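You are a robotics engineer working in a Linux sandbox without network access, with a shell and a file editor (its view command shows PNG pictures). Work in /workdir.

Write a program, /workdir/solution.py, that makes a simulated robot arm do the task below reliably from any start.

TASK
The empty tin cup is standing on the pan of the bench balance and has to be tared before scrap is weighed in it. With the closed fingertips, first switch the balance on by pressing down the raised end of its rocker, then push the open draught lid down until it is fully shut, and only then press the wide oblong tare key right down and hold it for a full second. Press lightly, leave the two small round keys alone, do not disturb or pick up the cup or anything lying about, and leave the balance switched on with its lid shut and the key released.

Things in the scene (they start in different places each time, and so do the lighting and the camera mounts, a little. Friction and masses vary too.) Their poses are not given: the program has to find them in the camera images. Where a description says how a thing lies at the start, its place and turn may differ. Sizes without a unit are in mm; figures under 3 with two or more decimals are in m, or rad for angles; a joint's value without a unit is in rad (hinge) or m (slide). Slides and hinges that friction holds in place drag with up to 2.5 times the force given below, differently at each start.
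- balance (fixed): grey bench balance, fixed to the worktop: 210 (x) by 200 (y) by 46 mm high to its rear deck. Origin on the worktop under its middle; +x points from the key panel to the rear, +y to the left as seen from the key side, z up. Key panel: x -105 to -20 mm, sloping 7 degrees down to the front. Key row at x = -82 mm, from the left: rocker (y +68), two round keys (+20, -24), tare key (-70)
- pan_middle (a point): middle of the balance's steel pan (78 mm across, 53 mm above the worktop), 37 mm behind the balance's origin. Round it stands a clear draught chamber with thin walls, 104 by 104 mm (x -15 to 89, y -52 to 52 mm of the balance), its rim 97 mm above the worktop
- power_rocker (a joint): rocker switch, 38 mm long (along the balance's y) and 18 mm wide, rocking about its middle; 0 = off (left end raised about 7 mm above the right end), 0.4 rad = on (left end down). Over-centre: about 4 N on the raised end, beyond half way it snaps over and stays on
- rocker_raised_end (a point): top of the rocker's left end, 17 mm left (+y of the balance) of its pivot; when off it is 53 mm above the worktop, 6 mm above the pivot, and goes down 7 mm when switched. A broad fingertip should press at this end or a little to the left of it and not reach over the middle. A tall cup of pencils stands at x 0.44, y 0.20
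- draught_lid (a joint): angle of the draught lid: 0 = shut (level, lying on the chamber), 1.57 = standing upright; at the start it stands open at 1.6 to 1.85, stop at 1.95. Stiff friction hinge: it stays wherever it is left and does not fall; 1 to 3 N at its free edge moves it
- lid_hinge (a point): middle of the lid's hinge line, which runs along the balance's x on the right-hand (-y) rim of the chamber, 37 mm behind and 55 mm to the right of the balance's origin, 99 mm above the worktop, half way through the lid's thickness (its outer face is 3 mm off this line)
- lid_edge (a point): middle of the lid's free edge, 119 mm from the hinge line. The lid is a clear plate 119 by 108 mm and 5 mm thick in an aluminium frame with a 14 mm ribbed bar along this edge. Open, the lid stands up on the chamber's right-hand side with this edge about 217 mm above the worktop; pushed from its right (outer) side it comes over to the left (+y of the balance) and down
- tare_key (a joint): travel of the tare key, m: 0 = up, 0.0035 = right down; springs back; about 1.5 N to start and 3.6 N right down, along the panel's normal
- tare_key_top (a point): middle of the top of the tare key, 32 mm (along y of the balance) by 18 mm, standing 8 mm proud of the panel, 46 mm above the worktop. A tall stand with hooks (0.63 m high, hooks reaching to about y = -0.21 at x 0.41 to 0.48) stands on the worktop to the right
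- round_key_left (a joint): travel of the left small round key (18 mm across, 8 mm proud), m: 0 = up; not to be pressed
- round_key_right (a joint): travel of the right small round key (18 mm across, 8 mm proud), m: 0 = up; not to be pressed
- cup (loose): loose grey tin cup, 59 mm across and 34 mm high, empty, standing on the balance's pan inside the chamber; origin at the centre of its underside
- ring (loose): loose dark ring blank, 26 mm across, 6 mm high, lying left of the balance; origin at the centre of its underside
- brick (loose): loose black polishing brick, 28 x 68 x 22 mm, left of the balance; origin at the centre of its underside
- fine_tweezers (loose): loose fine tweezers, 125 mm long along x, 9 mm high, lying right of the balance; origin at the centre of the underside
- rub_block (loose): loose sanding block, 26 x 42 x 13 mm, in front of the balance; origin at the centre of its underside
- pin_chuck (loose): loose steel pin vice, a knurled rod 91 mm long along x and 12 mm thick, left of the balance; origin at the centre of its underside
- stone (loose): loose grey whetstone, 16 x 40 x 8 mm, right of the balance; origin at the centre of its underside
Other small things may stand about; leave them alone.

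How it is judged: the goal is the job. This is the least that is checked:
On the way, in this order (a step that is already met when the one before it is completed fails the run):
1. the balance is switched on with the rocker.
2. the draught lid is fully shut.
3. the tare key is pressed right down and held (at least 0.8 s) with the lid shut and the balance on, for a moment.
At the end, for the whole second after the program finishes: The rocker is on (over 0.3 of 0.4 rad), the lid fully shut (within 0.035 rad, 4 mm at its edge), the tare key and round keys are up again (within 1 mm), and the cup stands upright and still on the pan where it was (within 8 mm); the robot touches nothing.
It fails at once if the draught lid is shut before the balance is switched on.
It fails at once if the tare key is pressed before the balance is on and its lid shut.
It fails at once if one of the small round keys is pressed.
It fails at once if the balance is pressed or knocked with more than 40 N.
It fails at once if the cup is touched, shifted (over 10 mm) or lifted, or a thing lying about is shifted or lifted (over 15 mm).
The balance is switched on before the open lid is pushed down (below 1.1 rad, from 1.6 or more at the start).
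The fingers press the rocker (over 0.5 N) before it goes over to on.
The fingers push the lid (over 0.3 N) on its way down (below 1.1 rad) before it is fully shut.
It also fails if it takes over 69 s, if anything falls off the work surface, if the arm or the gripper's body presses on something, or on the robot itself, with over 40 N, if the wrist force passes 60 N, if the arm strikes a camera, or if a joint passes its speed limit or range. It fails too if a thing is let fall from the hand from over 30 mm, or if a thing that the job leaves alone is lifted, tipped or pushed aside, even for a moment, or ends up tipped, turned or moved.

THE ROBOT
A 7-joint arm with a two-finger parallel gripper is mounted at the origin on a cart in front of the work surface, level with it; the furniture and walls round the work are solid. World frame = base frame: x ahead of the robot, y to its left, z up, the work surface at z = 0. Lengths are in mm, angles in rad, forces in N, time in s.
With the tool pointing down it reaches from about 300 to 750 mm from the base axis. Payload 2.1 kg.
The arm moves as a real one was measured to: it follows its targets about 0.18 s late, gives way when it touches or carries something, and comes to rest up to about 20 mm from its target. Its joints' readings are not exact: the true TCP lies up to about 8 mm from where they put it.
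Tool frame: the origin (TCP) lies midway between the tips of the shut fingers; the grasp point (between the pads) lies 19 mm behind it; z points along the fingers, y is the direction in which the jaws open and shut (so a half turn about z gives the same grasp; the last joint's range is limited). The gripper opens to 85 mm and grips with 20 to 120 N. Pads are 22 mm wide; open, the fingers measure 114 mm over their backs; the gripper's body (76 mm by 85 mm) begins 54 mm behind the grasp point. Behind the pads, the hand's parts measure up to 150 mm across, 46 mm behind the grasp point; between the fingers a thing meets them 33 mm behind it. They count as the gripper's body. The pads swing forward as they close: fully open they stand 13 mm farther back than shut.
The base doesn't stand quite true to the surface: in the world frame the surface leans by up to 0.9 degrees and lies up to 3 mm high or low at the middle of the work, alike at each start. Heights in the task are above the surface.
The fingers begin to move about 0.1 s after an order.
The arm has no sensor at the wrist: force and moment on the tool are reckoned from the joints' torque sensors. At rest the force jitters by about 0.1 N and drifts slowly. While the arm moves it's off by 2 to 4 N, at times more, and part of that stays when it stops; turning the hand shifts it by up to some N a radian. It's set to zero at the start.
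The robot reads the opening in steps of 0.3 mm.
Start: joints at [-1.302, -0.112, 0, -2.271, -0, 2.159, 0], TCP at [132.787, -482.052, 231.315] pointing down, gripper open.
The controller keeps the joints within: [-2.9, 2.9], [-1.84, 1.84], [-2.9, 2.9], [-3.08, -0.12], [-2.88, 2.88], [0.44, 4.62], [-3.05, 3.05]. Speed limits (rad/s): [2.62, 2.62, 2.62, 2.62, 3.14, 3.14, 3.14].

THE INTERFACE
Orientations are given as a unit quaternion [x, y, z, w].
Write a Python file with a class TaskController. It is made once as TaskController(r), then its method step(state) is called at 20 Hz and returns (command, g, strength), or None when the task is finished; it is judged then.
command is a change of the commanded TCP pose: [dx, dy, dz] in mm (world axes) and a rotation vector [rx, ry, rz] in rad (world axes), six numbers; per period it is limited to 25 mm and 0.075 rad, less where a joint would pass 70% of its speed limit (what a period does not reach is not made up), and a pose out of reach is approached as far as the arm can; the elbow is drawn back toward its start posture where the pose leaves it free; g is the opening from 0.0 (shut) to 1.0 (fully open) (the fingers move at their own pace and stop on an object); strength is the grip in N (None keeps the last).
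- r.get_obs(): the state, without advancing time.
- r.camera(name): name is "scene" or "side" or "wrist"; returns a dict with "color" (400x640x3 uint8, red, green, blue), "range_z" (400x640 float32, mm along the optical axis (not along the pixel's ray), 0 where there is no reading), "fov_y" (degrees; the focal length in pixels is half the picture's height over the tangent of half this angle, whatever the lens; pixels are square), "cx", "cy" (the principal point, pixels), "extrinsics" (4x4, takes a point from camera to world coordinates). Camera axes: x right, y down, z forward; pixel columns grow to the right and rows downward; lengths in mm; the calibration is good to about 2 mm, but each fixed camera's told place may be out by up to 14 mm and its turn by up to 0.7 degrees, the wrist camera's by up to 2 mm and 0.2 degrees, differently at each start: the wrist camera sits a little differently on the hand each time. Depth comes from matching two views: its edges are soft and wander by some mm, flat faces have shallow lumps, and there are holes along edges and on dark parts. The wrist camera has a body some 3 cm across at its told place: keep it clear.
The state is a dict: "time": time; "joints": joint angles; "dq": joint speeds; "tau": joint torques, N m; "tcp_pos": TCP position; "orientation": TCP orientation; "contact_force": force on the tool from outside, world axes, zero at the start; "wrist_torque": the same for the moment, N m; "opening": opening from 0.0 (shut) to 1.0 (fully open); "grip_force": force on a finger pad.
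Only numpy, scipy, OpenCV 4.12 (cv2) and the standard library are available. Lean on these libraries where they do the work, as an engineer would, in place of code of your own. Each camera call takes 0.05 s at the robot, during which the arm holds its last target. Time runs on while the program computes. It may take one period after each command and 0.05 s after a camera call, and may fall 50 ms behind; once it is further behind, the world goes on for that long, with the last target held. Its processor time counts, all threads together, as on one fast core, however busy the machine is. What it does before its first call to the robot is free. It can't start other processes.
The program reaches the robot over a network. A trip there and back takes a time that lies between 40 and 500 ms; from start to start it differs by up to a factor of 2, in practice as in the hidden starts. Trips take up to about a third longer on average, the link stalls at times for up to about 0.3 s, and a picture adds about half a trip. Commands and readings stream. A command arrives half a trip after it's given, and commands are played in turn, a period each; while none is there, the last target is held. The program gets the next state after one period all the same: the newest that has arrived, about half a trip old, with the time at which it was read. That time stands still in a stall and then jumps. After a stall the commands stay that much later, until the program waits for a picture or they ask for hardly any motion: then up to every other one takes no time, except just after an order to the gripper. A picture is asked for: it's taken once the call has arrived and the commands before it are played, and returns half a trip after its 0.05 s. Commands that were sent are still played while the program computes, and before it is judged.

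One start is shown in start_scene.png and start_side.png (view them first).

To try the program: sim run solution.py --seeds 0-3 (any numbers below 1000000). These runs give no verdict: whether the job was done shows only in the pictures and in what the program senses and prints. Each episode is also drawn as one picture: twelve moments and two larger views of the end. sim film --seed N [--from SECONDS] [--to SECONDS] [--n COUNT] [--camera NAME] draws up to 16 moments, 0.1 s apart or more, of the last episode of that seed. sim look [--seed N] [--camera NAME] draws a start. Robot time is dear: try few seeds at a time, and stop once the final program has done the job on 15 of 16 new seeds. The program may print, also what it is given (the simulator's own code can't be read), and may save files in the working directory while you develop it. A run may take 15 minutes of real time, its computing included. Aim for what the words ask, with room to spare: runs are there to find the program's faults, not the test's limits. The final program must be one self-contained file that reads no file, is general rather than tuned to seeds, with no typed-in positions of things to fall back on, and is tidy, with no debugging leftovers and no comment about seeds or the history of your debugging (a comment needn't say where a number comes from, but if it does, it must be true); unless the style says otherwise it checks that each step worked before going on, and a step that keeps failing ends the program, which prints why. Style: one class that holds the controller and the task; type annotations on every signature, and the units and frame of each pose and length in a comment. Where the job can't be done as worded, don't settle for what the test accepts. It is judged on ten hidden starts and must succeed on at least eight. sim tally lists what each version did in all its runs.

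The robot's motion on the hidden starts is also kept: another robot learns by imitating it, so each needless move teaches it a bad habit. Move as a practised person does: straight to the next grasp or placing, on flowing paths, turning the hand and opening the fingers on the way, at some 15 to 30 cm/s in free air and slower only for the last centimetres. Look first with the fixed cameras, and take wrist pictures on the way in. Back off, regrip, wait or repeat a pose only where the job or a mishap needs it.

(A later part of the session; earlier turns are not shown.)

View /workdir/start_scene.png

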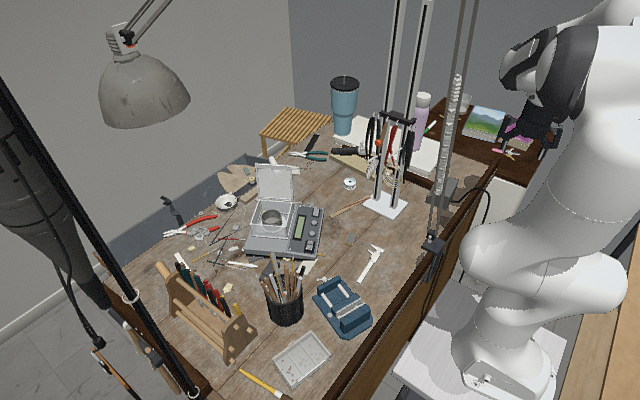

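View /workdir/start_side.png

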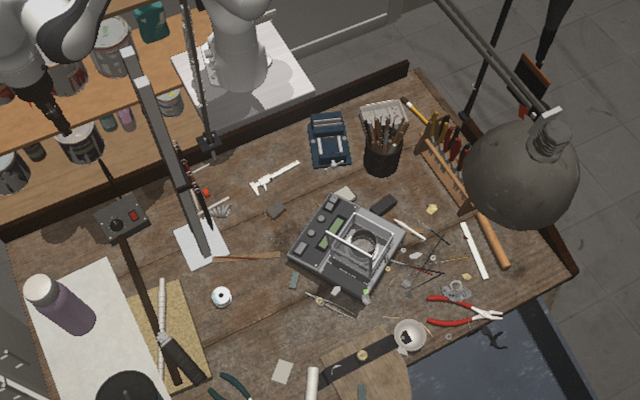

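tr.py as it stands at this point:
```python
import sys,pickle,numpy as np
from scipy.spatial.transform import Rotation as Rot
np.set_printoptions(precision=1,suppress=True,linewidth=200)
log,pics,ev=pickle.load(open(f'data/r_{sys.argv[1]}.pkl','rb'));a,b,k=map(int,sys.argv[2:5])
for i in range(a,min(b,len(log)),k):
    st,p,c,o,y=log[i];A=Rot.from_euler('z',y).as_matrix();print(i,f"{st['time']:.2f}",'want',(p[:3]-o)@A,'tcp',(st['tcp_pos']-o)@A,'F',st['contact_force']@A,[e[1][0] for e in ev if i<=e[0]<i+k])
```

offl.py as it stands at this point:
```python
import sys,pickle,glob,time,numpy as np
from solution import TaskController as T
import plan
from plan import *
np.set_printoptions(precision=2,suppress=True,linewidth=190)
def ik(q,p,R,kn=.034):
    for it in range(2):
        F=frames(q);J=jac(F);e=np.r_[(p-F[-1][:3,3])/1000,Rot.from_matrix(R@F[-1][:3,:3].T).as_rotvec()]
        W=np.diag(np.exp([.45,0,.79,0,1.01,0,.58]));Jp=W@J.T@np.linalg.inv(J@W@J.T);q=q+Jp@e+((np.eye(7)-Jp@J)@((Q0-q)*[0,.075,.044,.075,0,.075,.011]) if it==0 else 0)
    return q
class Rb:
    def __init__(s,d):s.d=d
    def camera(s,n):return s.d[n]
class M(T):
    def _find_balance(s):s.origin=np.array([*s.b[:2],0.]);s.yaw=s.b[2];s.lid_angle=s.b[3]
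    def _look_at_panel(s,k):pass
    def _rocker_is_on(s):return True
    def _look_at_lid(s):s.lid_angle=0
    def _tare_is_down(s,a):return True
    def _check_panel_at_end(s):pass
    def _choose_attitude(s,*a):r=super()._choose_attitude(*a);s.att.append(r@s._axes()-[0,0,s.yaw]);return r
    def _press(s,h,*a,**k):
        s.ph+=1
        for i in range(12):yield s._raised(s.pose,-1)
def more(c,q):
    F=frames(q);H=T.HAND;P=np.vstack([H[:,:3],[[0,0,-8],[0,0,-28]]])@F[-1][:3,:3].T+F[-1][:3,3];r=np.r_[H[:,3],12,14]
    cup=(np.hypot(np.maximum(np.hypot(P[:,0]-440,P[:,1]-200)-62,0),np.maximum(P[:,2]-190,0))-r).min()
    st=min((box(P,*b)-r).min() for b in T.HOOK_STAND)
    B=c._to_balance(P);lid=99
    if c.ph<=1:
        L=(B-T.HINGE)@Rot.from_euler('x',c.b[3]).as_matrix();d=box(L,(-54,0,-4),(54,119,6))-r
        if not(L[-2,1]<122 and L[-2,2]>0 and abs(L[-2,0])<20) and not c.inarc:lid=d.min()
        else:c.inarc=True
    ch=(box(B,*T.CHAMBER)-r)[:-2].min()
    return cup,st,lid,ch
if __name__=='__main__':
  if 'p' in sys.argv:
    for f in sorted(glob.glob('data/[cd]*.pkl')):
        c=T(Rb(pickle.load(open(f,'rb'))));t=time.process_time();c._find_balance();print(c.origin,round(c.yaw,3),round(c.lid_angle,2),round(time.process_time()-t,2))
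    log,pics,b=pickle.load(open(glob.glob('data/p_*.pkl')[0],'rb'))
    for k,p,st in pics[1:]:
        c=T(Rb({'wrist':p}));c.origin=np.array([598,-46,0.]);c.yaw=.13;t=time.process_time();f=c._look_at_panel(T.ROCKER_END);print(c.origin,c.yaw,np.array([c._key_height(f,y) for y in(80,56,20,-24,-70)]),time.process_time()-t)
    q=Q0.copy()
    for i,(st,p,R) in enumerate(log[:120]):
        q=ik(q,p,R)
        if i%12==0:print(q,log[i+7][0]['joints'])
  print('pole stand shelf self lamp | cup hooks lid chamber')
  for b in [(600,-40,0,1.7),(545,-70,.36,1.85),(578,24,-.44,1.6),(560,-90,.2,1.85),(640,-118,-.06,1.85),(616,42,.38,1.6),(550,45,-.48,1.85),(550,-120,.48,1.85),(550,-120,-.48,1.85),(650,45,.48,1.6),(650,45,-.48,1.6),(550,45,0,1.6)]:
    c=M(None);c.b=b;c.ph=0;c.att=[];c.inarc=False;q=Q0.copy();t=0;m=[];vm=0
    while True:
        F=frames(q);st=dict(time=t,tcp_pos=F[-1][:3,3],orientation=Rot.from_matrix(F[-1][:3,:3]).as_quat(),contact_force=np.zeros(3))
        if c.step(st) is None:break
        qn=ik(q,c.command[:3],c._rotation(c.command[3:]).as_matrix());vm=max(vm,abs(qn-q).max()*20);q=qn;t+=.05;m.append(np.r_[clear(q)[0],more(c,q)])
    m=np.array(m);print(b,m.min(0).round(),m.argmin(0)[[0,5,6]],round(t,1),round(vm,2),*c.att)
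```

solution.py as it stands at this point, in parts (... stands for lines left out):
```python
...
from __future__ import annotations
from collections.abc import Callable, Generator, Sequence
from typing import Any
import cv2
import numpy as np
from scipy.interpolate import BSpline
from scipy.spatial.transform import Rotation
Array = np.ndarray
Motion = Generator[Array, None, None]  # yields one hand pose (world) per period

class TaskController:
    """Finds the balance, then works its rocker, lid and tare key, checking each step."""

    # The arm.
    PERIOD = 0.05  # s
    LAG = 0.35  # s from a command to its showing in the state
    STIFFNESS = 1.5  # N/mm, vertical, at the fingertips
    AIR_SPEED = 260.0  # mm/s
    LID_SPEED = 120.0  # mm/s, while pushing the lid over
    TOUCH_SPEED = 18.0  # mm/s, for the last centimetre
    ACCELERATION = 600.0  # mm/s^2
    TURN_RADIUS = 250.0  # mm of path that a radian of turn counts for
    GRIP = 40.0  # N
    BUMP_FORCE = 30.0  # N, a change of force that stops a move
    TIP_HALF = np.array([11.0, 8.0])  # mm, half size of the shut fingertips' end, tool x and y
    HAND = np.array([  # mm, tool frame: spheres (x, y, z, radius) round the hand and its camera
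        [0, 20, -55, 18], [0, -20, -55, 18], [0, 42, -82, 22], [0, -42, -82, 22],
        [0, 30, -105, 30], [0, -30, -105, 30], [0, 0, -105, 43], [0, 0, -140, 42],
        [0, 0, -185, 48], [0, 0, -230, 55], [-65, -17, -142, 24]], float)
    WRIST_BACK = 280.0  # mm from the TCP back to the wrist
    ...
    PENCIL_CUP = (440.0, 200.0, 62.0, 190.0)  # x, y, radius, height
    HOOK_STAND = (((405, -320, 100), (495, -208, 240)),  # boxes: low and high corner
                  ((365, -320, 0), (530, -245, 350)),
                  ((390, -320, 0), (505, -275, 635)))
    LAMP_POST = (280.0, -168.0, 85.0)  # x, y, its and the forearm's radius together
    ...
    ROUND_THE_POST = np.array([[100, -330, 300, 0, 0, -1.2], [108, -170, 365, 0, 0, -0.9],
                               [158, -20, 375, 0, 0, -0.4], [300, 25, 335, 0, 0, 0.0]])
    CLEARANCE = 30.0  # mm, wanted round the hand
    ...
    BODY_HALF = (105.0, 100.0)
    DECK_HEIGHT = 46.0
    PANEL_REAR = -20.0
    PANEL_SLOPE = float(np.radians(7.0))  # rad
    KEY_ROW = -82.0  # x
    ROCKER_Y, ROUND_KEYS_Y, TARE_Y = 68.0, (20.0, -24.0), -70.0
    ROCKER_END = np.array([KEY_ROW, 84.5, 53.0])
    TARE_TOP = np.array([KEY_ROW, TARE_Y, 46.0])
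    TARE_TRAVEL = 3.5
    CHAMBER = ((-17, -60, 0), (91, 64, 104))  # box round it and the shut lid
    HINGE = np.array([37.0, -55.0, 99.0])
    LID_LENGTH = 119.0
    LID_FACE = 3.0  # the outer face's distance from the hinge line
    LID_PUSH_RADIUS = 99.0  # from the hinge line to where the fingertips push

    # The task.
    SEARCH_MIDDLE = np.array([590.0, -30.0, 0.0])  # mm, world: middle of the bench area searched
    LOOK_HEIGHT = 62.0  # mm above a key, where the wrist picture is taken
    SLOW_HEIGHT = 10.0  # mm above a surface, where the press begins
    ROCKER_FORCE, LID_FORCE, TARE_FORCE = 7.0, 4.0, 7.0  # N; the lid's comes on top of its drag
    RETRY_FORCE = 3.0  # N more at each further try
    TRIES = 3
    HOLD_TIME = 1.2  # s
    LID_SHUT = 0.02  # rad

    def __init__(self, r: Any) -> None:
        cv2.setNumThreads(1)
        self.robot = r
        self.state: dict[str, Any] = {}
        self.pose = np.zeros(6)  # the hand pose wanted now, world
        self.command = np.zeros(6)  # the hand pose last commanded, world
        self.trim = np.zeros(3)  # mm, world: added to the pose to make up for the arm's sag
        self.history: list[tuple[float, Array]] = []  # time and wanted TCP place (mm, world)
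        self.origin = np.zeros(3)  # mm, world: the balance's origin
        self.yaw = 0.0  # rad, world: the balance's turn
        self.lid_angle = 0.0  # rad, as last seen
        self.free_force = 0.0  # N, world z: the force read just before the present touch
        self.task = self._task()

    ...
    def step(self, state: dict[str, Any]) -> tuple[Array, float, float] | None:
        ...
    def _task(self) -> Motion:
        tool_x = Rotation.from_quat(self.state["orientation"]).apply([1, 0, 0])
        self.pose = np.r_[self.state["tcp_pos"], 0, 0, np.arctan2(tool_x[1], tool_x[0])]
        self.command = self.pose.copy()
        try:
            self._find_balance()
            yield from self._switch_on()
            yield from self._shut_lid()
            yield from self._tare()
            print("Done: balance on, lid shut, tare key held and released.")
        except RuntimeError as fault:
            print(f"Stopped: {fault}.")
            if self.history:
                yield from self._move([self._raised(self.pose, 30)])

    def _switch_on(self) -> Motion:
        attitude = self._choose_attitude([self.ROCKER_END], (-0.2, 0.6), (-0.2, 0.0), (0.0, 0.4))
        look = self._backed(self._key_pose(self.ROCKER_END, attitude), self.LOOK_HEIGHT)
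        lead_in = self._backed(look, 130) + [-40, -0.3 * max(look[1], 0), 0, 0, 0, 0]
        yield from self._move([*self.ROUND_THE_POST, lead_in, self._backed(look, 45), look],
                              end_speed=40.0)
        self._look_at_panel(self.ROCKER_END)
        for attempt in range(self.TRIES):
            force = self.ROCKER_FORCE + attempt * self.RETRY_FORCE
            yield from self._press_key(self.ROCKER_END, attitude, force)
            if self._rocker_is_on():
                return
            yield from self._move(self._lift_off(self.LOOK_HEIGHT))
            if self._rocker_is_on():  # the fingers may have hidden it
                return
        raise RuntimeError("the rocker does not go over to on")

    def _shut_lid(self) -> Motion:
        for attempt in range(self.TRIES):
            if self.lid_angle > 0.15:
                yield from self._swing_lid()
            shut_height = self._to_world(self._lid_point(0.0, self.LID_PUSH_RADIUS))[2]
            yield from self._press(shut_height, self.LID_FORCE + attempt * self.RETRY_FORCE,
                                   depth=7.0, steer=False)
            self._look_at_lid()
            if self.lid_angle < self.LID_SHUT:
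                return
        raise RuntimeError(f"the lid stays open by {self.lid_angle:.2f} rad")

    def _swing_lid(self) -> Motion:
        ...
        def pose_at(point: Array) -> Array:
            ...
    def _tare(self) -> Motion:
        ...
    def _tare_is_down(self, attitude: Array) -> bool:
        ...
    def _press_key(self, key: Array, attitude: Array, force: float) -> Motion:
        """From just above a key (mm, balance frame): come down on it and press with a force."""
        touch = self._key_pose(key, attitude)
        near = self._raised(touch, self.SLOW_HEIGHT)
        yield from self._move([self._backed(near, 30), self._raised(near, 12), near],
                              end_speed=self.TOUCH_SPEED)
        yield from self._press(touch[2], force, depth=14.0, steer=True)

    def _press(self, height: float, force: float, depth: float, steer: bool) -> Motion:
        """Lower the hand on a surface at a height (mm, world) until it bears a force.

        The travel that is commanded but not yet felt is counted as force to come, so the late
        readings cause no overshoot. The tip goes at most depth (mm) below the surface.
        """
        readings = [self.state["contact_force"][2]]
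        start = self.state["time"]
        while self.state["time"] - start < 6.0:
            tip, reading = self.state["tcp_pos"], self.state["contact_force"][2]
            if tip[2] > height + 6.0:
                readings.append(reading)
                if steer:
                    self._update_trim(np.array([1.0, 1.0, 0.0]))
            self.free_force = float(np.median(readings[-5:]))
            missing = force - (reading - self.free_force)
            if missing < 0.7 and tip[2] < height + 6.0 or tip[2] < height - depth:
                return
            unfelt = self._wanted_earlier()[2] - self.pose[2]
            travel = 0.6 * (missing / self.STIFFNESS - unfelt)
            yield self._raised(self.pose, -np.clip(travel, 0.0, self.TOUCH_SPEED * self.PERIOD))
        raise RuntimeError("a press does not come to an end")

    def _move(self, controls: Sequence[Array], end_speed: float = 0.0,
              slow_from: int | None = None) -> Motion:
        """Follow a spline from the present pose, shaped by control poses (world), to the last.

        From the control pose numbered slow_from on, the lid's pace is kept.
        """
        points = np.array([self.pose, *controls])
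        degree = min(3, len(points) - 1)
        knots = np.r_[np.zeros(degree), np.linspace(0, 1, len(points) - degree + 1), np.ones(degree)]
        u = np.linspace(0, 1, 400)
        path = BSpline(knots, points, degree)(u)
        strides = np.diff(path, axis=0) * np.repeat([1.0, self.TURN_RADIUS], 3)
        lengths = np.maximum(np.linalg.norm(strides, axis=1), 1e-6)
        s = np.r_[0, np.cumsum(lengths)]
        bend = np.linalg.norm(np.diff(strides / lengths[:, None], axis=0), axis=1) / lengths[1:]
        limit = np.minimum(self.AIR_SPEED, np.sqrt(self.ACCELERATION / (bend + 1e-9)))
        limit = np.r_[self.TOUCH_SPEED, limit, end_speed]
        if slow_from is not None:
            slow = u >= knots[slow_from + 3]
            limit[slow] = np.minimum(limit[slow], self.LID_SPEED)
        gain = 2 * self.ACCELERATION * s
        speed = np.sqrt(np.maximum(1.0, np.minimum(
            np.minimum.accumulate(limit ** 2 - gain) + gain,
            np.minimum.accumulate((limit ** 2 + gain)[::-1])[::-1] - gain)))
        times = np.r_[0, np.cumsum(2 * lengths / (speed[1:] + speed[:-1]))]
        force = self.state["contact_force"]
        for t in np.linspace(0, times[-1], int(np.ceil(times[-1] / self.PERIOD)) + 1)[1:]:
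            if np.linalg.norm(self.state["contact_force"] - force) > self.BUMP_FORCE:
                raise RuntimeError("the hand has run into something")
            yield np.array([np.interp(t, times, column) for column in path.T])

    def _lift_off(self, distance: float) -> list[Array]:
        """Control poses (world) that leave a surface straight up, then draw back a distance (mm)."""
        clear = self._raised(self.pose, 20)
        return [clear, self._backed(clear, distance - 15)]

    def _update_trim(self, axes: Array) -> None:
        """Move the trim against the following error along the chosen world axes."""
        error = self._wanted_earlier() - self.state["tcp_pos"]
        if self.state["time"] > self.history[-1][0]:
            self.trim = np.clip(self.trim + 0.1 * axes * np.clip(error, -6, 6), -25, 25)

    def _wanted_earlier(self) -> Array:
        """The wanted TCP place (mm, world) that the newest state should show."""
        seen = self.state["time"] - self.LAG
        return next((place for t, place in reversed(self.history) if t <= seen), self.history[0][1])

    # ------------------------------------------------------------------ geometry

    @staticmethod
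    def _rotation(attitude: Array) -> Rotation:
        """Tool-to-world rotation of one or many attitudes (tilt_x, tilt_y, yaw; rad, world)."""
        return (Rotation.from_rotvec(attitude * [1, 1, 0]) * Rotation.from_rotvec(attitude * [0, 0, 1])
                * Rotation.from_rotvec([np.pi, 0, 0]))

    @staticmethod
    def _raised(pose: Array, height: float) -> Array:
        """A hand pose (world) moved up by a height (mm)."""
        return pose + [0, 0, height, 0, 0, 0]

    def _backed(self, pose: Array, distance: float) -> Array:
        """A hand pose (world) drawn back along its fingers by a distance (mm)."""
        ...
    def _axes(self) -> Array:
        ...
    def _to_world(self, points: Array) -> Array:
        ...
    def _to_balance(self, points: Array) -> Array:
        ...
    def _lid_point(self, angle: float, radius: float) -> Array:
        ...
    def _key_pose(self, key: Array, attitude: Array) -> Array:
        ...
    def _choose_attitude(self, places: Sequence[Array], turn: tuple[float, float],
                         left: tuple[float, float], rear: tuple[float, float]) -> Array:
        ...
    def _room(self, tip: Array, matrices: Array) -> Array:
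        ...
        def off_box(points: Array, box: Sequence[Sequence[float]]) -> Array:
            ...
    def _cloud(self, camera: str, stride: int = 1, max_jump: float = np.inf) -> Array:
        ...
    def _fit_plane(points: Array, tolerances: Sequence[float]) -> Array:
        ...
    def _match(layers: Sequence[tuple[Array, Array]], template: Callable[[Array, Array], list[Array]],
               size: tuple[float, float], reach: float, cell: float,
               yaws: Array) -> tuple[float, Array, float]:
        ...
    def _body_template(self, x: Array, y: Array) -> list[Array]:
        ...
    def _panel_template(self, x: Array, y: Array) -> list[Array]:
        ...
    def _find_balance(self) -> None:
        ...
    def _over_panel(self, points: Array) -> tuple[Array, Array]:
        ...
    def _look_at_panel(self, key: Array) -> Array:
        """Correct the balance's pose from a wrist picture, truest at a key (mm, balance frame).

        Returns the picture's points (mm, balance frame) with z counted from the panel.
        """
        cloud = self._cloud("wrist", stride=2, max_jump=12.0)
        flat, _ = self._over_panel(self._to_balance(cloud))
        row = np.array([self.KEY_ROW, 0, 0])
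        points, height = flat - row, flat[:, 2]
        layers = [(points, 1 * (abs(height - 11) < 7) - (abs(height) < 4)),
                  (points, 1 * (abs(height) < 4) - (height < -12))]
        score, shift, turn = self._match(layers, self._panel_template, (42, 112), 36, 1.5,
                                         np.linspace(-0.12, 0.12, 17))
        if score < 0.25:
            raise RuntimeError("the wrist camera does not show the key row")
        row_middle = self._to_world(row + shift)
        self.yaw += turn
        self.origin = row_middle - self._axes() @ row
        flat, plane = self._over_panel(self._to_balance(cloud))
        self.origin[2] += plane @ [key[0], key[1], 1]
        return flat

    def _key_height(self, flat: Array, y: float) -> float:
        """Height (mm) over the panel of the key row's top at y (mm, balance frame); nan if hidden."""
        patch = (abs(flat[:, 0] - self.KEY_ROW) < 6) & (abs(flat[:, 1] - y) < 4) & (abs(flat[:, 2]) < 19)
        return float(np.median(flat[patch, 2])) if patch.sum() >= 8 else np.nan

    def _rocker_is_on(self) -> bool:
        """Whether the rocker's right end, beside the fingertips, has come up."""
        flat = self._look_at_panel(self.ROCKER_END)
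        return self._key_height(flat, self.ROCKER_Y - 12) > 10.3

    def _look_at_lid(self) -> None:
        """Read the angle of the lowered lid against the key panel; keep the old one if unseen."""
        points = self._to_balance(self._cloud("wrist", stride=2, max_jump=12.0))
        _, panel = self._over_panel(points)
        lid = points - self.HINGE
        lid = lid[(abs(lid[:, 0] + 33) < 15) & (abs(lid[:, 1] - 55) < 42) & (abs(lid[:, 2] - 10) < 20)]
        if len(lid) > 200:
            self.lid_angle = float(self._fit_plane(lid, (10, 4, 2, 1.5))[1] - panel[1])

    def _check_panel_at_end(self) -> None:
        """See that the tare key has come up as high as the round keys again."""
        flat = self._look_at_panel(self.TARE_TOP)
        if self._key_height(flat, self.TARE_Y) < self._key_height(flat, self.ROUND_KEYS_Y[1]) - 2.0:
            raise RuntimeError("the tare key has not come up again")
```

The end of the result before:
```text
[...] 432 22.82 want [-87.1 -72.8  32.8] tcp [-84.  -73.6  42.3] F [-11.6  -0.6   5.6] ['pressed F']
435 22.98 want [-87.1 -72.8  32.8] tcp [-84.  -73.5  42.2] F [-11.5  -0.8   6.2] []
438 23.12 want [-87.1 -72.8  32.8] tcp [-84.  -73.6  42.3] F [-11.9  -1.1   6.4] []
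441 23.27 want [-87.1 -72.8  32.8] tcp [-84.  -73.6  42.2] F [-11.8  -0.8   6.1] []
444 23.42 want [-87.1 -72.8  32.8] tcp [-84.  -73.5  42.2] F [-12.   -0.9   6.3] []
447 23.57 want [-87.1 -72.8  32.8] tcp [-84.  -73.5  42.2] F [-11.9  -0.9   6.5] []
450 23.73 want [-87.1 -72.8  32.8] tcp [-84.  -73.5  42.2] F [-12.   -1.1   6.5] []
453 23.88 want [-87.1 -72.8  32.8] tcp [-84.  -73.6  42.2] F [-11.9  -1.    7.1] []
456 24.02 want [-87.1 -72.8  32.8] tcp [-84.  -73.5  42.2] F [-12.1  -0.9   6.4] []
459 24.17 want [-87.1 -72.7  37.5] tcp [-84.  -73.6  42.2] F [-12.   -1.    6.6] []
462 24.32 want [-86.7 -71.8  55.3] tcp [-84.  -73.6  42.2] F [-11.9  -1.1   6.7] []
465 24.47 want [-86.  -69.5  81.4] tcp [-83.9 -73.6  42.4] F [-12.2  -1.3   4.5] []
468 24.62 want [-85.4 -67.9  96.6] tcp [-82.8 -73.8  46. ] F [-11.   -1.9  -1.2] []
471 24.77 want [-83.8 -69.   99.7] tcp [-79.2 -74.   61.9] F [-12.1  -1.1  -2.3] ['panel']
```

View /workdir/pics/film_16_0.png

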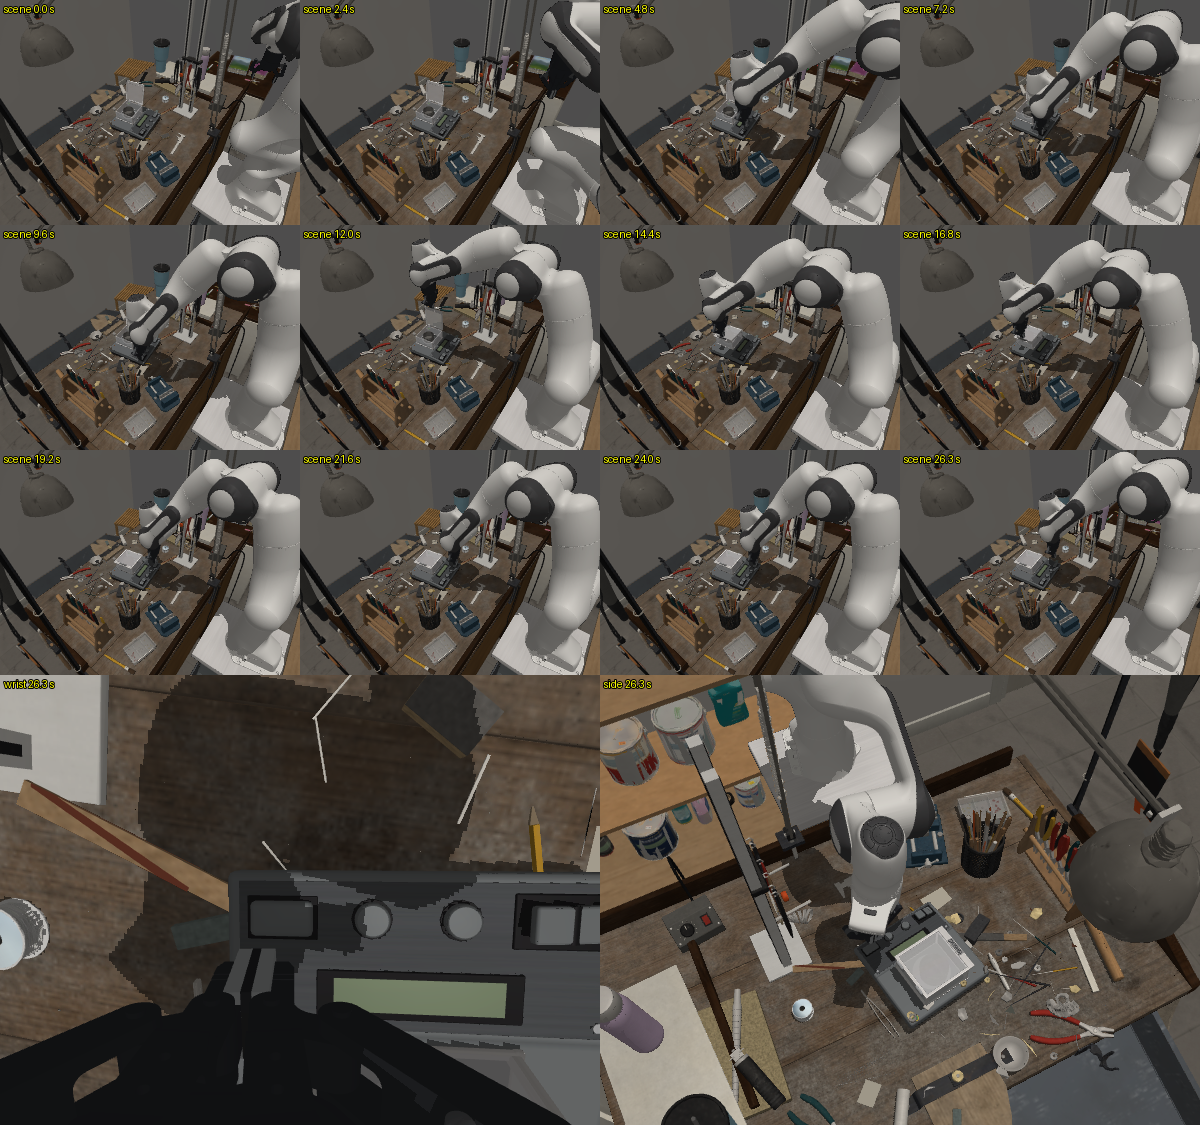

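```bash
cd /workdir; python3 - <<'E'
s=open('solution.py').read()
def rep(a,b):
    global s
    assert s.count(a)==1,(s.count(a),a)
    s=s.replace(a,b)
rep("STIFFNESS = 1.5","STIFFNESS = 1.0")
rep("""    TOUCH_SPEED = 18.0""","""    TOUCH_SPEED = 20.0""")
rep("    LID_SPEED = 120.0  # mm/s, while pushing the lid over","    CLOSE_SPEED = 120.0  # mm/s, pushing the lid over and coming down on a key")
rep("self.LID_SPEED)","self.CLOSE_SPEED)")
rep("the lid's pace is kept","the speed is at most CLOSE_SPEED")
rep("ROCKER_FORCE, LID_FORCE, TARE_FORCE = 7.0, 4.0, 7.0  # N; the lid's comes on top of its drag\n    RETRY_FORCE = 3.0  # N more at each further try",
"ROCKER_FORCE, LID_FORCE, TARE_FORCE = 6.5, 3.5, 6.3  # N; the lid's comes on top of its drag\n    FORCE_MARGIN = 2.0  # N by which a press may pass its force\n    RETRY_FORCE = 3.0  # N more at each further try of a key")
rep("HOLD_TIME = 1.2  # s","HOLD_TIME = 1.0  # s, counted from when the key is felt to be down")
rep("""            if self.history:
                yield from self._move([self._raised(self.pose, 30)])
""","""            for _ in range(15 if self.history else 0):  # take the fingers off whatever they touch
                yield self._raised(self.pose, 2.0)
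""")
rep("""        self._look_at_panel(self.ROCKER_END)
        for attempt in range(self.TRIES):
""","""        for attempt in range(self.TRIES):
            panel = self._look_at_panel(self.ROCKER_END)
            if attempt and self._rocker_is_on(panel):  # the fingers had hidden it
                return
""")
rep("""            if self._rocker_is_on():
                return
            yield from self._move(self._lift_off(self.LOOK_HEIGHT))
            if self._rocker_is_on():  # the fingers may have hidden it
                return
""","""            if self._rocker_is_on(self._over_panel(self._wrist_points())[0]):
                return
            yield from self._move(self._lift_off(self.LOOK_HEIGHT))
""")
rep("""        for attempt in range(self.TRIES):
            if self.lid_angle > 0.15:""","""        for _ in range(self.TRIES):
            if self.lid_angle > 0.35:""")
rep("""self.LID_FORCE + attempt * self.RETRY_FORCE,
                                   depth=7.0, steer=False)""","self.LID_FORCE, depth=8.0, steer=False)")
rep("""        yield from self._move([self._backed(near, 30), self._raised(near, 12), near],
                              end_speed=self.TOUCH_SPEED)
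        yield from self._press(touch[2], force, depth=14.0, steer=True)""","""        descent = self._move([self._backed(near, 32), self._raised(near, 20), near],
                             end_speed=self.TOUCH_SPEED, slow_from=0)
        for period, pose in enumerate(descent):
            if period * self.PERIOD > self.LAG:
                self._update_trim()
            yield pose
        yield from self._press(touch[2], force, depth=16.0, steer=True)""")
a=s.index("            if tip[2] > height + 6.0:");b=s.index("        raise RuntimeError(\"a press does")
s=s[:a]+"""            if tip[2] > height + 3.0:
                readings.append(reading)
            if steer and tip[2] > height:
                self._update_trim()
            self.free_force = float(np.median(readings[-5:]))
            missing = force - (reading - self.free_force)
            if (missing < 0 and tip[2] < height + 3.0) or tip[2] < height - depth:
                return
            unfelt = max(min(self._wanted_earlier()[2], height) - self.pose[2], 0.0)
            travel = 0.6 * ((missing + self.FORCE_MARGIN) / self.STIFFNESS - unfelt)
            yield self._raised(self.pose, -np.clip(travel, 0.0, self.TOUCH_SPEED * self.PERIOD))
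"""+s[b:]
rep("""until it bears a force.

        The travel that is commanded but not yet felt is counted as force to come, so the late
        readings cause no overshoot. The tip goes at most depth (mm) below the surface.""","""until it bears a force (N).

        Travel that is commanded but not yet felt counts as force to come, which bounds the
        overshoot from the late readings. The tip stops at depth (mm) below the surface at the
        latest. With steer it is kept over its aim until it touches.""")
rep('''    def _update_trim(self, axes: Array) -> None:
        """Move the trim against the following error along the chosen world axes."""
        error = self._wanted_earlier() - self.state["tcp_pos"]''','''    def _update_trim(self) -> None:
        """Move the trim against the horizontal following error, once for each fresh state."""
        error = (self._wanted_earlier() - self.state["tcp_pos"]) * [1, 1, 0]''')
rep("0.1 * axes * np.clip","0.1 * np.clip")
rep("to make up for the arm's sag","to make up for the arm's offset")
rep("""        cloud = self._cloud("wrist", stride=2, max_jump=12.0)
        flat, _ = self._over_panel(self._to_balance(cloud))
""","""        seen = self._wrist_points()
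        cloud = self._to_world(seen)
        flat, _ = self._over_panel(seen)
""")
rep('''    def _rocker_is_on(self) -> bool:
        """Whether the rocker's right end, beside the fingertips, has come up."""
        flat = self._look_at_panel(self.ROCKER_END)
        return self._key_height(flat, self.ROCKER_Y - 12) > 10.3''','''    def _rocker_is_on(self, flat: Array) -> bool:
        """Whether the rocker's right end has come up, in points as _over_panel gives them."""
        return self._key_height(flat, self.ROCKER_Y - 12) > 10.0''')
rep('''points = self._to_balance(self._cloud("wrist", stride=2, max_jump=12.0))''','points = self._wrist_points()')
rep("""        flat = self._look_at_panel(self.TARE_TOP)
        if""","""        flat, _ = self._over_panel(self._wrist_points())
        if""")
rep('''    @staticmethod
    def _fit_plane''','''    def _wrist_points(self) -> Array:
        """The wrist camera's points (mm, balance frame)."""
        return self._to_balance(self._cloud("wrist", stride=2, max_jump=12.0))

    @staticmethod
    def _fit_plane''')
open('solution.py','w').write(s)
s=open('hook.py').read()
s+='''    def _key_height(s,f,y):
        h=super()._key_height(f,y); return h
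    def _rocker_is_on(s,f):
        s.note('rocker',s._key_height(f,56)); return super()._rocker_is_on(f)
'''
open('hook.py','w').write(s)
s=open('offl.py').read()
s=s.replace("def _rocker_is_on(s):return True","def _rocker_is_on(s,f):return True\n    def _wrist_points(s):pass\n    def _over_panel(s,p):return 0,0\n    def _update_trim(s):pass")
open('offl.py','w').write(s)
E
cat solution.py hook.py > dev.py; sim run dev.py --seeds 1-4
```

```text
seed 1: ran (19.56 s)
  peaks (forces smoothed over 0.04 s; joint_speed as a share of its limit): {'wrist_N': 11.5, 'joint_speed': 0.35}
  printed:
    [0 t=0.00] coarse [546.0, -70.0, 0.0] 0.387 1.683
    [0 t=0.00] att [0.0, 0.0, 0.0] room 56.0
    [85 t=4.71] panel [550.3, -68.8, 7.1] 0.417 score 0.736 shift [4.5, -3.0] h [12.3, 7.3, 6.4, 6.7, 7.2]
    [96 t=5.53] press 60.968
    [126 t=7.03] pressed F 6.613 dz -8.582 xyerr [0.6, 0.6, 8.3] trim [8.7, -2.2, 0.0]
    [126 t=7.03] rocker 12.478
    [126 t=7.03] att [-0.17, 0.0, 0.0] room 35.0
    [199 t=10.93] press 109.109
    [221 t=12.03] pressed F 7.572 dz -2.202 xyerr [8.8, -3.8, 6.6] trim [8.7, -2.2, 0.0]
    [221 t=12.03] lid 0.0
    [221 t=12.03] att [-0.11, 0.25, 0.0] room 24.0
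    [243 t=13.40] panel [544.7, -74.6, 5.7] 0.417 score 0.761 shift [-7.5, -3.0] h [7.8, 12.5, 6.8, 6.5, 6.8]
    [256 t=14.32] press 55.675
    [295 t=16.27] pressed F 6.403 dz -7.001 xyerr [-0.2, -0.6, 12.1] trim [-1.6, -5.2, 0.0]
    Done: balance on, lid shut, tare key held and released.
    id 1102.99
seed 2: ran (19.49 s, 0.07 s of it while the program computed)
  peaks (forces smoothed over 0.04 s; joint_speed as a share of its limit): {'wrist_N': 12.4, 'joint_speed': 0.4}
  printed:
    [0 t=0.00] coarse [570.0, -44.0, 0.0] -0.467 1.739
    [0 t=0.00] att [0.08, 0.1, 0.0] room 31.0
    [89 t=4.95] panel [575.1, -57.2, 5.3] -0.437 score 0.696 shift [10.5, -12.0] h [12.2, 7.2, 6.7, 6.9, 7.2]
    [100 t=5.75] press 60.522
    [133 t=7.40] pressed F 12.724 dz -9.019 xyerr [0.7, -0.8, 9.7] trim [4.3, -2.2, 0.0]
    [133 t=7.40] rocker 11.989
    [133 t=7.40] att [-0.22, 0.0, 0.0] room 29.0
    [208 t=11.40] press 107.273
    [227 t=12.35] pressed F 7.817 dz -0.19 xyerr [-1.7, -3.1, 5.9] trim [4.3, -2.2, 0.0]
    [227 t=12.35] lid -0.001
    [227 t=12.35] att [0.0, -0.01, 0.0] room 31.0
    [250 t=13.77] panel [568.3, -57.4, 4.9] -0.437 score 0.82 shift [-6.0, -3.0] h [7.9, 12.4, 6.7, 7.0, 6.9]
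    [262 t=14.62] press 51.602
    [291 t=16.07] pressed F 8.789 dz -4.065 xyerr [0.1, 0.3, 7.7] trim [0.7, 1.1, 0.0]
    Done: balance on, lid shut, tare key held and released.
    id 1110.26
seed 3: ran (21.54 s, 0.06 s of it while the program computed)
  peaks (forces smoothed over 0.04 s; joint_speed as a share of its limit): {'wrist_N': 12.01, 'joint_speed': 0.36}
  printed:
    [0 t=0.00] coarse [606.0, -20.0, 0.0] -0.227 1.612
    [0 t=0.00] att [0.08, 0.05, 0.1] room 31.0
    [89 t=4.83] panel [611.9, -20.7, 5.7] -0.182 score 0.723 shift [6.0, -3.0] h [12.2, 7.2, 6.6, 6.9, 7.2]
    [100 t=5.59] press 60.525
    [120 t=6.60] pressed F 6.531 dz -3.915 xyerr [-1.1, -1.6, 4.7] trim [6.1, -1.3, 0.0]
    [120 t=6.60] rocker 7.961
    [133 t=7.44] panel [611.6, -22.1, 5.2] -0.182 score 0.72 shift [0.0, -1.5] h [12.2, 7.5, 6.8, 6.7, nan]
    [133 t=7.44] rocker 7.546
    [144 t=8.26] press 60.073
    [176 t=9.86] pressed F 18.879 dz -9.117 xyerr [0.2, 1.1, 9.8] trim [-0.2, 1.7, 0.0]
    [176 t=9.86] rocker 12.401
    [176 t=9.86] att [-0.06, -0.0, 0.0] room 36.0
    [248 t=13.65] press 107.234
    [269 t=14.70] pressed F 6.196 dz -1.24 xyerr [0.4, -2.9, 6.8] trim [-0.2, 1.7, 0.0]
    [269 t=14.70] lid 0.001
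    [269 t=14.70] att [0.0, -0.02, 0.0] room 41.0
    [292 t=16.05] panel [604.3, -20.8, 4.9] -0.182 score 0.818 shift [-7.5, 0.0] h [7.7, 12.3, 7.0, 6.8, 7.2]
    [304 t=16.85] press 51.602
    [334 t=18.35] pressed F 6.375 dz -4.539 xyerr [-1.7, 0.6, 8.0] trim [3.9, 0.6, 0.0]
    Done: balance on, lid shut, tare key held and released.
    id 1084.59
seed 4: ran (18.97 s, 0.05 s of it while the program computed)
  peaks (forces smoothed over 0.04 s; joint_speed as a share of its limit): {'wrist_N': 10.64, 'joint_speed': 0.37}
  printed:
    [0 t=0.00] coarse [554.0, -42.0, 0.0] -0.36 1.726
    [0 t=0.00] att [0.1, 0.05, 0.1] room 32.0
    [87 t=4.73] panel [572.0, -41.0, 4.5] -0.345 score 0.655 shift [16.5, 6.0] h [nan, 6.8, 6.7, 6.9, 6.9]
    [99 t=5.72] press 59.498
    [135 t=7.52] pressed F 10.207 dz -8.04 xyerr [1.6, -0.1, 6.6] trim [9.2, -0.8, 0.0]
    [135 t=7.52] rocker 12.1
    [135 t=7.52] att [-0.17, -0.0, 0.0] room 31.0
    [210 t=11.47] press 106.469
    [228 t=12.36] pressed F 5.146 dz 0.391 xyerr [2.8, -1.5, 5.8] trim [9.2, -0.8, 0.0]
    [228 t=12.36] lid 0.001
    [228 t=12.36] att [0.0, -0.02, 0.0] room 35.0
    [251 t=13.70] panel [565.3, -41.8, 3.4] -0.345 score 0.826 shift [-6.0, -3.0] h [7.6, 12.3, 6.7, 6.7, 6.9]
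    [263 t=14.49] press 50.162
    [289 t=15.78] pressed F 7.144 dz -2.652 xyerr [1.4, 0.3, 9.4] trim [-0.1, 0.8, 0.0]
    Done: balance on, lid shut, tare key held and released.
    id 1091.64
seed 1 drawn, picture: /workdir/pics/film_20_1.png
seed 2 drawn, picture: /workdir/pics/film_20_2.png
seed 3 drawn, picture: /workdir/pics/film_20_3.png
seed 4 drawn, picture: /workdir/pics/film_20_4.png
4 run
```

```bash
cd /workdir; python3 tr.py 1084.59 92 184 2; echo; python3 tr.py 1110.26 96 140 2; echo;  python3 tr.py 1102.99 195 230 2; echo; python3 tr.py 1102.99 246 325 2
```

```text
92 5.20 want [-86.4  85.   96.4] tcp [-94.9  85.3 103.5] F [-0.8 -0.8 -3.2] []
94 5.30 want [-86.8  85.7  85. ] tcp [-93.5  85.3 104.5] F [-1.2 -0.1 -2.9] []
96 5.40 want [-87.2  86.3  73.8] tcp [-92.6  85.  104.2] F [-1.5 -0.6 -2.3] []
98 5.50 want [-87.3  86.4  66.5] tcp [-91.4  85.3 100.8] F [-1.  -1.1 -1.8] []
100 5.59 want [-87.3  86.5  63.8] tcp [-90.3  86.2  93.4] F [-0.2 -0.  -1.4] ['press']
102 5.70 want [-87.3  86.5  61.8] tcp [-89.6  87.3  81. ] F [-0.2 -0.3 -1. ] []
104 5.80 want [-87.3  86.5  59.8] tcp [-89.7  87.6  69.7] F [ 0.6 -1.1 -1.3] []
106 5.90 want [-87.3  86.5  57.8] tcp [-90.1  87.2  62. ] F [-0.8 -0.8 -2.6] []
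108 5.99 want [-87.3  86.5  55.8] tcp [-90.1  86.6  58.7] F [-1.1 -0.6 -2.4] []
110 6.09 want [-87.3  86.5  53.8] tcp [-89.8  85.9  57.6] F [-1.3  0.3 -1.8] []
112 6.20 want [-87.3  86.5  51.8] tcp [-89.2  85.4  57.4] F [-1.2  0.5 -1.3] []
114 6.29 want [-87.3  86.5  49.8] tcp [-88.9  85.1  56.7] F [-0.9  0.2 -0.8] []
116 6.40 want [-87.3  86.5  48.2] tcp [-88.6  84.8  55. ] F [-1.3  0.5 -0.9] []
118 6.50 want [-87.3  86.5  46.8] tcp [-88.6  84.7  52.8] F [-1.4  0.6 -0.4] []
120 6.60 want [-87.3  86.4  47.9] tcp [-88.4  84.8  50.9] F [-2.9  0.9  4.2] ['pressed F', 'rocker']
122 6.89 want [-87.2  86.3  55.6] tcp [-88.4  85.   50.6] F [-2.9  0.6  4.3] []
124 6.99 want [-86.9  85.8  69. ] tcp [-88.4  84.9  50.6] F [-3.1  0.5  4.2] []
126 7.09 want [-86.2  84.7  87.1] tcp [-88.2  85.   50.6] F [-4.4 -0.1  3.7] []
128 7.19 want [-85.6  83.7 101.4] tcp [-87.9  85.   51.3] F [-4.9 -0.3  1.8] []
130 7.28 want [-85.2  83.1 110.1] tcp [-85.   84.8  55.8] F [-2.3 -0.9 -2.2] []
132 7.32 want [-85.1  82.8 113. ] tcp [-83.5  84.7  58.8] F [-3.2 -0.4 -3.6] ['panel', 'rocker']
134 7.75 want [-85.3  84.3 108.6] tcp [-75.8  82.7 107.4] F [-1.1 -0.9 -1.9] []
136 7.86 want [-86.   84.7  98.1] tcp [-76.   82.9 108.1] F [-1.4 -0.8 -3. ] []
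138 7.96 want [-86.7  85.6  86.2] tcp [-76.1  82.8 108.1] F [-1.  -0.9 -2.5] []
140 8.06 want [-87.2  86.3  74.4] tcp [-76.5  82.6 107.1] F [-1.  -1.1 -1.2] []
142 8.16 want [-87.3  86.4  66.6] tcp [-78.6  82.5 102.3] F [-1.2 -1.4 -1.9] []
144 8.26 want [-87.3  86.5  63.8] tcp [-80.3  83.   92.9] F [-1.6 -1.6 -1.5] ['press']
146 8.36 want [-87.3  86.5  61.8] tcp [-81.8  84.   80.5] F [-1.1 -2.  -1.2] []
148 8.46 want [-87.3  86.5  59.8] tcp [-83.5  84.9  68.8] F [-2.6 -1.8 -2.5] []
150 8.55 want [-87.3  86.5  57.8] tcp [-84.8  85.6  61.8] F [-2.6 -1.5 -3.6] []
152 8.66 want [-87.3  86.5  55.8] tcp [-85.6  86.1  58.2] F [-1.8 -0.2 -3.3] []
154 8.76 want [-87.3  86.5  53.8] tcp [-85.9  86.5  57.6] F [-2.1  0.1 -2.9] []
156 8.86 want [-87.3  86.5  51.8] tcp [-86.2  86.9  57.1] F [-1.8 -0.2 -2.9] []
158 8.96 want [-87.3  86.5  49.8] tcp [-86.7  87.   56.2] F [-2.   0.1 -2.7] []
160 9.06 want [-87.3  86.5  47.8] tcp [-87.3  86.9  54.8] F [-2.1  0.5 -2.6] []
162 9.15 want [-87.3  86.5  45.8] tcp [-87.7  86.8  53.1] F [-2.4 -0.2 -2.2] []
164 9.26 want [-87.3  86.5  44.5] tcp [-87.7  87.   51.6] F [-3.6 -0.6  1.3] []
166 9.35 want [-87.3  86.5  43.9] tcp [-87.7  87.   51.6] F [-4.3 -0.4  1.6] []
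168 9.46 want [-87.3  86.5  41.9] tcp [-87.7  87.   51.4] F [-4.1 -0.4  1.8] []
170 9.56 want [-87.3  86.5  39.9] tcp [-87.6  87.1  51.1] F [-3.5 -0.6  2. ] []
172 9.66 want [-87.3  86.5  38.6] tcp [-87.6  87.4  50.4] F [-3.4  0.   1.8] []
174 9.76 want [-87.3  86.5  37. ] tcp [-87.4  87.7  48.8] F [-2.6 -0.1  0.1] []
176 9.86 want [-87.3  86.4  37.9] tcp [-87.1  87.6  45.7] F [-8.7 -1.8 15.3] ['pressed F', 'rocker', 'att']
178 10.15 want [-87.2  86.3  45.5] tcp [-87.3  87.6  46. ] F [-5.7 -1.1  8.3] []
180 10.25 want [-86.5  85.4  59.2] tcp [-87.3  87.6  46. ] F [-5.8 -1.2  8.3] []
182 10.34 want [-84.3  83.   78.4] tcp [-87.2  87.7  46.2] F [-6.  -1.2  6. ] []

96 5.54 want [-87.9  86.4  74.7] tcp [-95.2  92.3 105.7] F [-2.1  0.3  0.9] []
98 5.64 want [-88.1  86.5  67. ] tcp [-93.2  90.2 104. ] F [-1.7  1.2  2.1] []
100 5.75 want [-88.1  86.5  64.2] tcp [-90.5  88.1  97.4] F [-0.4 -0.4  2.3] ['press']
102 5.84 want [-88.1  86.5  62.2] tcp [-89.3  87.1  87.6] F [-0.3 -0.4  2.7] []
104 5.94 want [-88.1  86.5  60.2] tcp [-89.2  87.1  75.5] F [-1.1  1.2  1.7] []
106 6.04 want [-88.1  86.5  58.2] tcp [-89.8  87.3  65.8] F [-0.6  1.8  0. ] []
108 6.14 want [-88.1  86.5  56.2] tcp [-90.1  87.   60.5] F [-0.3  1.7  0.5] []
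110 6.24 want [-88.1  86.5  54.2] tcp [-89.8  86.6  58.6] F [0.4 1.8 0.7] []
112 6.35 want [-88.1  86.5  52.2] tcp [-89.3  86.3  58.3] F [0.8 1.3 0.7] []
114 6.45 want [-88.1  86.5  50.2] tcp [-88.8  85.9  57.8] F [0.2 1.3 0.8] []
116 6.54 want [-88.1  86.5  48.2] tcp [-88.4  85.6  56.7] F [0.2 0.9 0.7] []
118 6.65 want [-88.1  86.5  46.2] tcp [-88.2  85.4  54.6] F [-0.4  1.2  0.7] []
120 6.75 want [-88.1  86.5  45.2] tcp [-88.1  85.1  52.3] F [0.2 1.6 3.3] []
122 6.84 want [-88.1  86.5  44.6] tcp [-88.   85.4  51.8] F [0.1 0.4 3.7] []
124 6.94 want [-88.1  86.5  43.1] tcp [-88.   85.4  51.7] F [-0.3  1.1  3.7] []
126 7.04 want [-88.1  86.5  41.4] tcp [-87.9  85.5  51.4] F [-0.3  0.8  3.9] []
128 7.14 want [-88.1  86.5  40.1] tcp [-87.9  85.7  50.9] F [-0.4  1.5  3.9] []
130 7.25 want [-88.1  86.5  38.5] tcp [-87.7  85.9  49.7] F [-1.2  1.3  2.6] []
132 7.34 want [-88.1  86.5  36.5] tcp [-87.7  85.9  47.2] F [-1.3  1.3  1. ] ['pressed F', 'rocker', 'att']
134 7.70 want [-88.   86.5  41.5] tcp [-87.4  85.8  46.3] F [-5.  -0.  11.2] []
136 7.80 want [-87.5  86.   52.4] tcp [-87.4  85.8  46.3] F [-5.2 -0.1 11.5] []
138 7.90 want [-85.6  84.3  69.1] tcp [-87.4  85.8  46.3] F [-5.4 -0.1 11.3] []

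195 10.73 want [ 37.   33.  122.7] tcp [ 52.3   3.7 159.4] F [7.2 6.4 0.7] []
197 10.82 want [ 37.   34.9 115. ] tcp [ 51.1  10.6 151.9] F [7.9 7.2 1.2] []
199 10.93 want [ 37.   35.3 112.3] tcp [ 49.   17.7 142.8] F [6.9 7.1 0.2] ['press']
201 11.03 want [ 37.   35.3 110.3] tcp [ 47.5  23.  133.8] F [7.8 8.5 0.7] []
203 11.13 want [ 37.   35.3 108.3] tcp [ 46.5  27.  124.1] F [ 6.6  8.2 -0.8] []
205 11.22 want [ 37.   35.3 106.3] tcp [ 45.9  29.3 116.7] F [4.9 6.9 0.1] []
207 11.33 want [ 37.   35.3 104.3] tcp [ 45.7  30.4 111.5] F [5.5 7.2 0.4] []
209 11.43 want [ 37.   35.3 102.3] tcp [ 45.7  30.7 109.4] F [5.5 7.2 0.5] []
211 11.53 want [ 37.   35.3 100.3] tcp [ 45.7  30.8 108.3] F [5.9 6.7 1. ] []
213 11.63 want [37.  35.3 98.3] tcp [ 45.7  30.9 107.3] F [5.9 7.2 0.8] []
215 11.72 want [37.  35.3 96.7] tcp [ 45.7  31.1 106. ] F [5.7 7.  0.5] []
217 11.83 want [37.  35.3 95.9] tcp [ 45.7  31.3 104. ] F [5.  6.8 0.5] []
219 11.93 want [37.  35.3 94.1] tcp [ 45.7  31.4 101.8] F [5.3 6.6 0.3] []
221 12.03 want [37.  35.3 94.9] tcp [45.8 31.5 99.8] F [3.3 7.6 8.1] ['pressed F', 'lid', 'att']
223 12.40 want [ 35.6  33.9 102.4] tcp [45.8 31.5 99.9] F [2.8 7.6 6.1] []
225 12.50 want [ 30.1  28.6 112.8] tcp [45.8 31.5 99.9] F [2.9 7.8 6.1] []
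227 12.59 want [ 19.3  18.3 123.1] tcp [45.8 31.5 99.9] F [3.  8.2 6.4] []
229 12.70 want [  4.1   3.8 131.4] tcp [ 45.8  31.3 100.1] F [3.7 8.9 2.4] []

246 13.82 want [-74.7 -66.3  99.6] tcp [-63.6 -61.9 106.8] F [ 7.7  9.  -3.3] []
248 13.93 want [-80.7 -69.   90.1] tcp [-63.8 -61.8 106.2] F [ 7.4  9.6 -2.9] []
250 14.03 want [-85.6 -71.1  80. ] tcp [-63.8 -62.1 106.2] F [ 7.4  9.3 -2.8] []
252 14.12 want [-88.4 -72.4  69.1] tcp [-63.9 -63.3 105.1] F [ 7.6  9.9 -1.9] []
254 14.22 want [-89.  -72.6  61.6] tcp [-66.3 -66.5  99.6] F [ 8.8  9.8 -1.2] []
256 14.32 want [-89.  -72.7  59. ] tcp [-71.1 -69.9  90.5] F [ 6.1  9.4 -1.3] ['press']
258 14.43 want [-89.  -72.7  57. ] tcp [-76.8 -72.9  79.1] F [ 5.8  9.  -2.3] []
260 14.53 want [-89.  -72.7  55. ] tcp [-81.4 -74.7  67.8] F [ 5.1  9.4 -2.6] []
262 14.62 want [-89.  -72.7  53. ] tcp [-84.3 -75.2  59.4] F [ 6.7  9.6 -2.4] []
264 14.72 want [-89.  -72.7  51. ] tcp [-85.5 -75.3  55.2] F [ 6.9  9.1 -1.3] []
266 14.82 want [-89.  -72.7  49. ] tcp [-86.1 -75.2  53.7] F [ 6.8  9.1 -0.8] []
268 14.93 want [-89.  -72.7  47. ] tcp [-86.6 -75.2  53. ] F [ 6.6  9.8 -0.7] []
270 15.03 want [-89.  -72.7  45. ] tcp [-87.3 -74.8  51.9] F [ 6.5  8.6 -1. ] []
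272 15.12 want [-89.  -72.7  43.4] tcp [-88.2 -74.3  50.5] F [ 5.6  8.2 -0.1] []
274 15.22 want [-89.  -72.7  41.4] tcp [-89.1 -73.6  48.8] F [ 5.9  8.3 -1.2] []
276 15.32 want [-89.  -72.7  39.4] tcp [-89.7 -73.1  46.9] F [ 6.4  8.1 -0.8] []
278 15.43 want [-89.  -72.7  38. ] tcp [-89.5 -73.2  45.9] F [6.4 8.1 0.5] []
280 15.53 want [-89.  -72.7  36.6] tcp [-89.4 -73.2  45.5] F [6.  8.2 0.6] []
282 15.62 want [-89.  -72.7  34.7] tcp [-89.4 -73.2  44.9] F [5.6 8.2 0.7] []
284 15.72 want [-89.  -72.7  33.8] tcp [-89.3 -73.2  43.9] F [5.3 8.5 1.5] []
286 15.82 want [-89.  -72.7  33. ] tcp [-89.2 -73.2  43.2] F [5.2 9.3 2.2] []
288 15.93 want [-89.  -72.7  32.7] tcp [-89.2 -73.3  43.1] F [ 4.4 10.3  3.8] []
290 16.02 want [-89.  -72.7  32.1] tcp [-89.2 -73.2  43.1] F [ 4.3 10.2  4.3] []
292 16.12 want [-89.  -72.7  31.5] tcp [-89.2 -73.2  43. ] F [ 4.2 10.2  4.6] []
294 16.23 want [-89.  -72.7  30.9] tcp [-89.2 -73.3  43. ] F [ 4.  10.3  4.9] ['pressed F']
296 16.32 want [-89.  -72.7  30.9] tcp [-89.2 -73.3  43. ] F [ 4.2 10.4  5.3] []
298 16.43 want [-89.  -72.7  30.9] tcp [-89.2 -73.3  43. ] F [ 4.  10.3  5.5] []
300 16.52 want [-89.  -72.7  30.9] tcp [-89.2 -73.3  42.9] F [ 4.  10.6  5.8] []
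302 16.62 want [-89.  -72.7  30.9] tcp [-89.2 -73.3  43. ] F [ 3.9 10.6  5.9] []
304 16.73 want [-89.  -72.7  30.9] tcp [-89.2 -73.3  42.9] F [ 3.8 10.7  6.1] []
306 16.82 want [-89.  -72.7  30.9] tcp [-89.2 -73.3  42.9] F [ 3.7 10.5  6. ] []
308 16.93 want [-89.  -72.7  30.9] tcp [-89.1 -73.3  43. ] F [ 3.8 10.7  5.9] []
310 17.02 want [-89.  -72.7  30.9] tcp [-89.2 -73.3  42.9] F [ 3.7 10.7  5.9] []
312 17.12 want [-89.  -72.7  30.9] tcp [-89.2 -73.3  42.9] F [ 3.9 10.6  6. ] []
314 17.23 want [-89.  -72.7  30.9] tcp [-89.2 -73.2  42.9] F [ 3.7 10.7  5.9] []
316 17.32 want [-88.9 -72.6  35.7] tcp [-89.2 -73.3  42.9] F [ 3.8 10.8  6. ] []
318 17.43 want [-87.9 -72.1  46.1] tcp [-89.2 -73.3  42.9] F [ 3.9 10.7  5.9] []
320 17.52 want [-85.3 -70.9  62. ] tcp [-89.2 -73.3  42.9] F [ 3.9 10.6  6. ] []
322 17.62 want [-81.8 -69.3  78.7] tcp [-89.2 -73.3  42.9] F [ 3.8 10.8  6. ] []
324 17.73 want [-79.1 -68.1  89.9] tcp [-89.  -73.4  43.4] F [ 3.1 11.1  0.9] []
```

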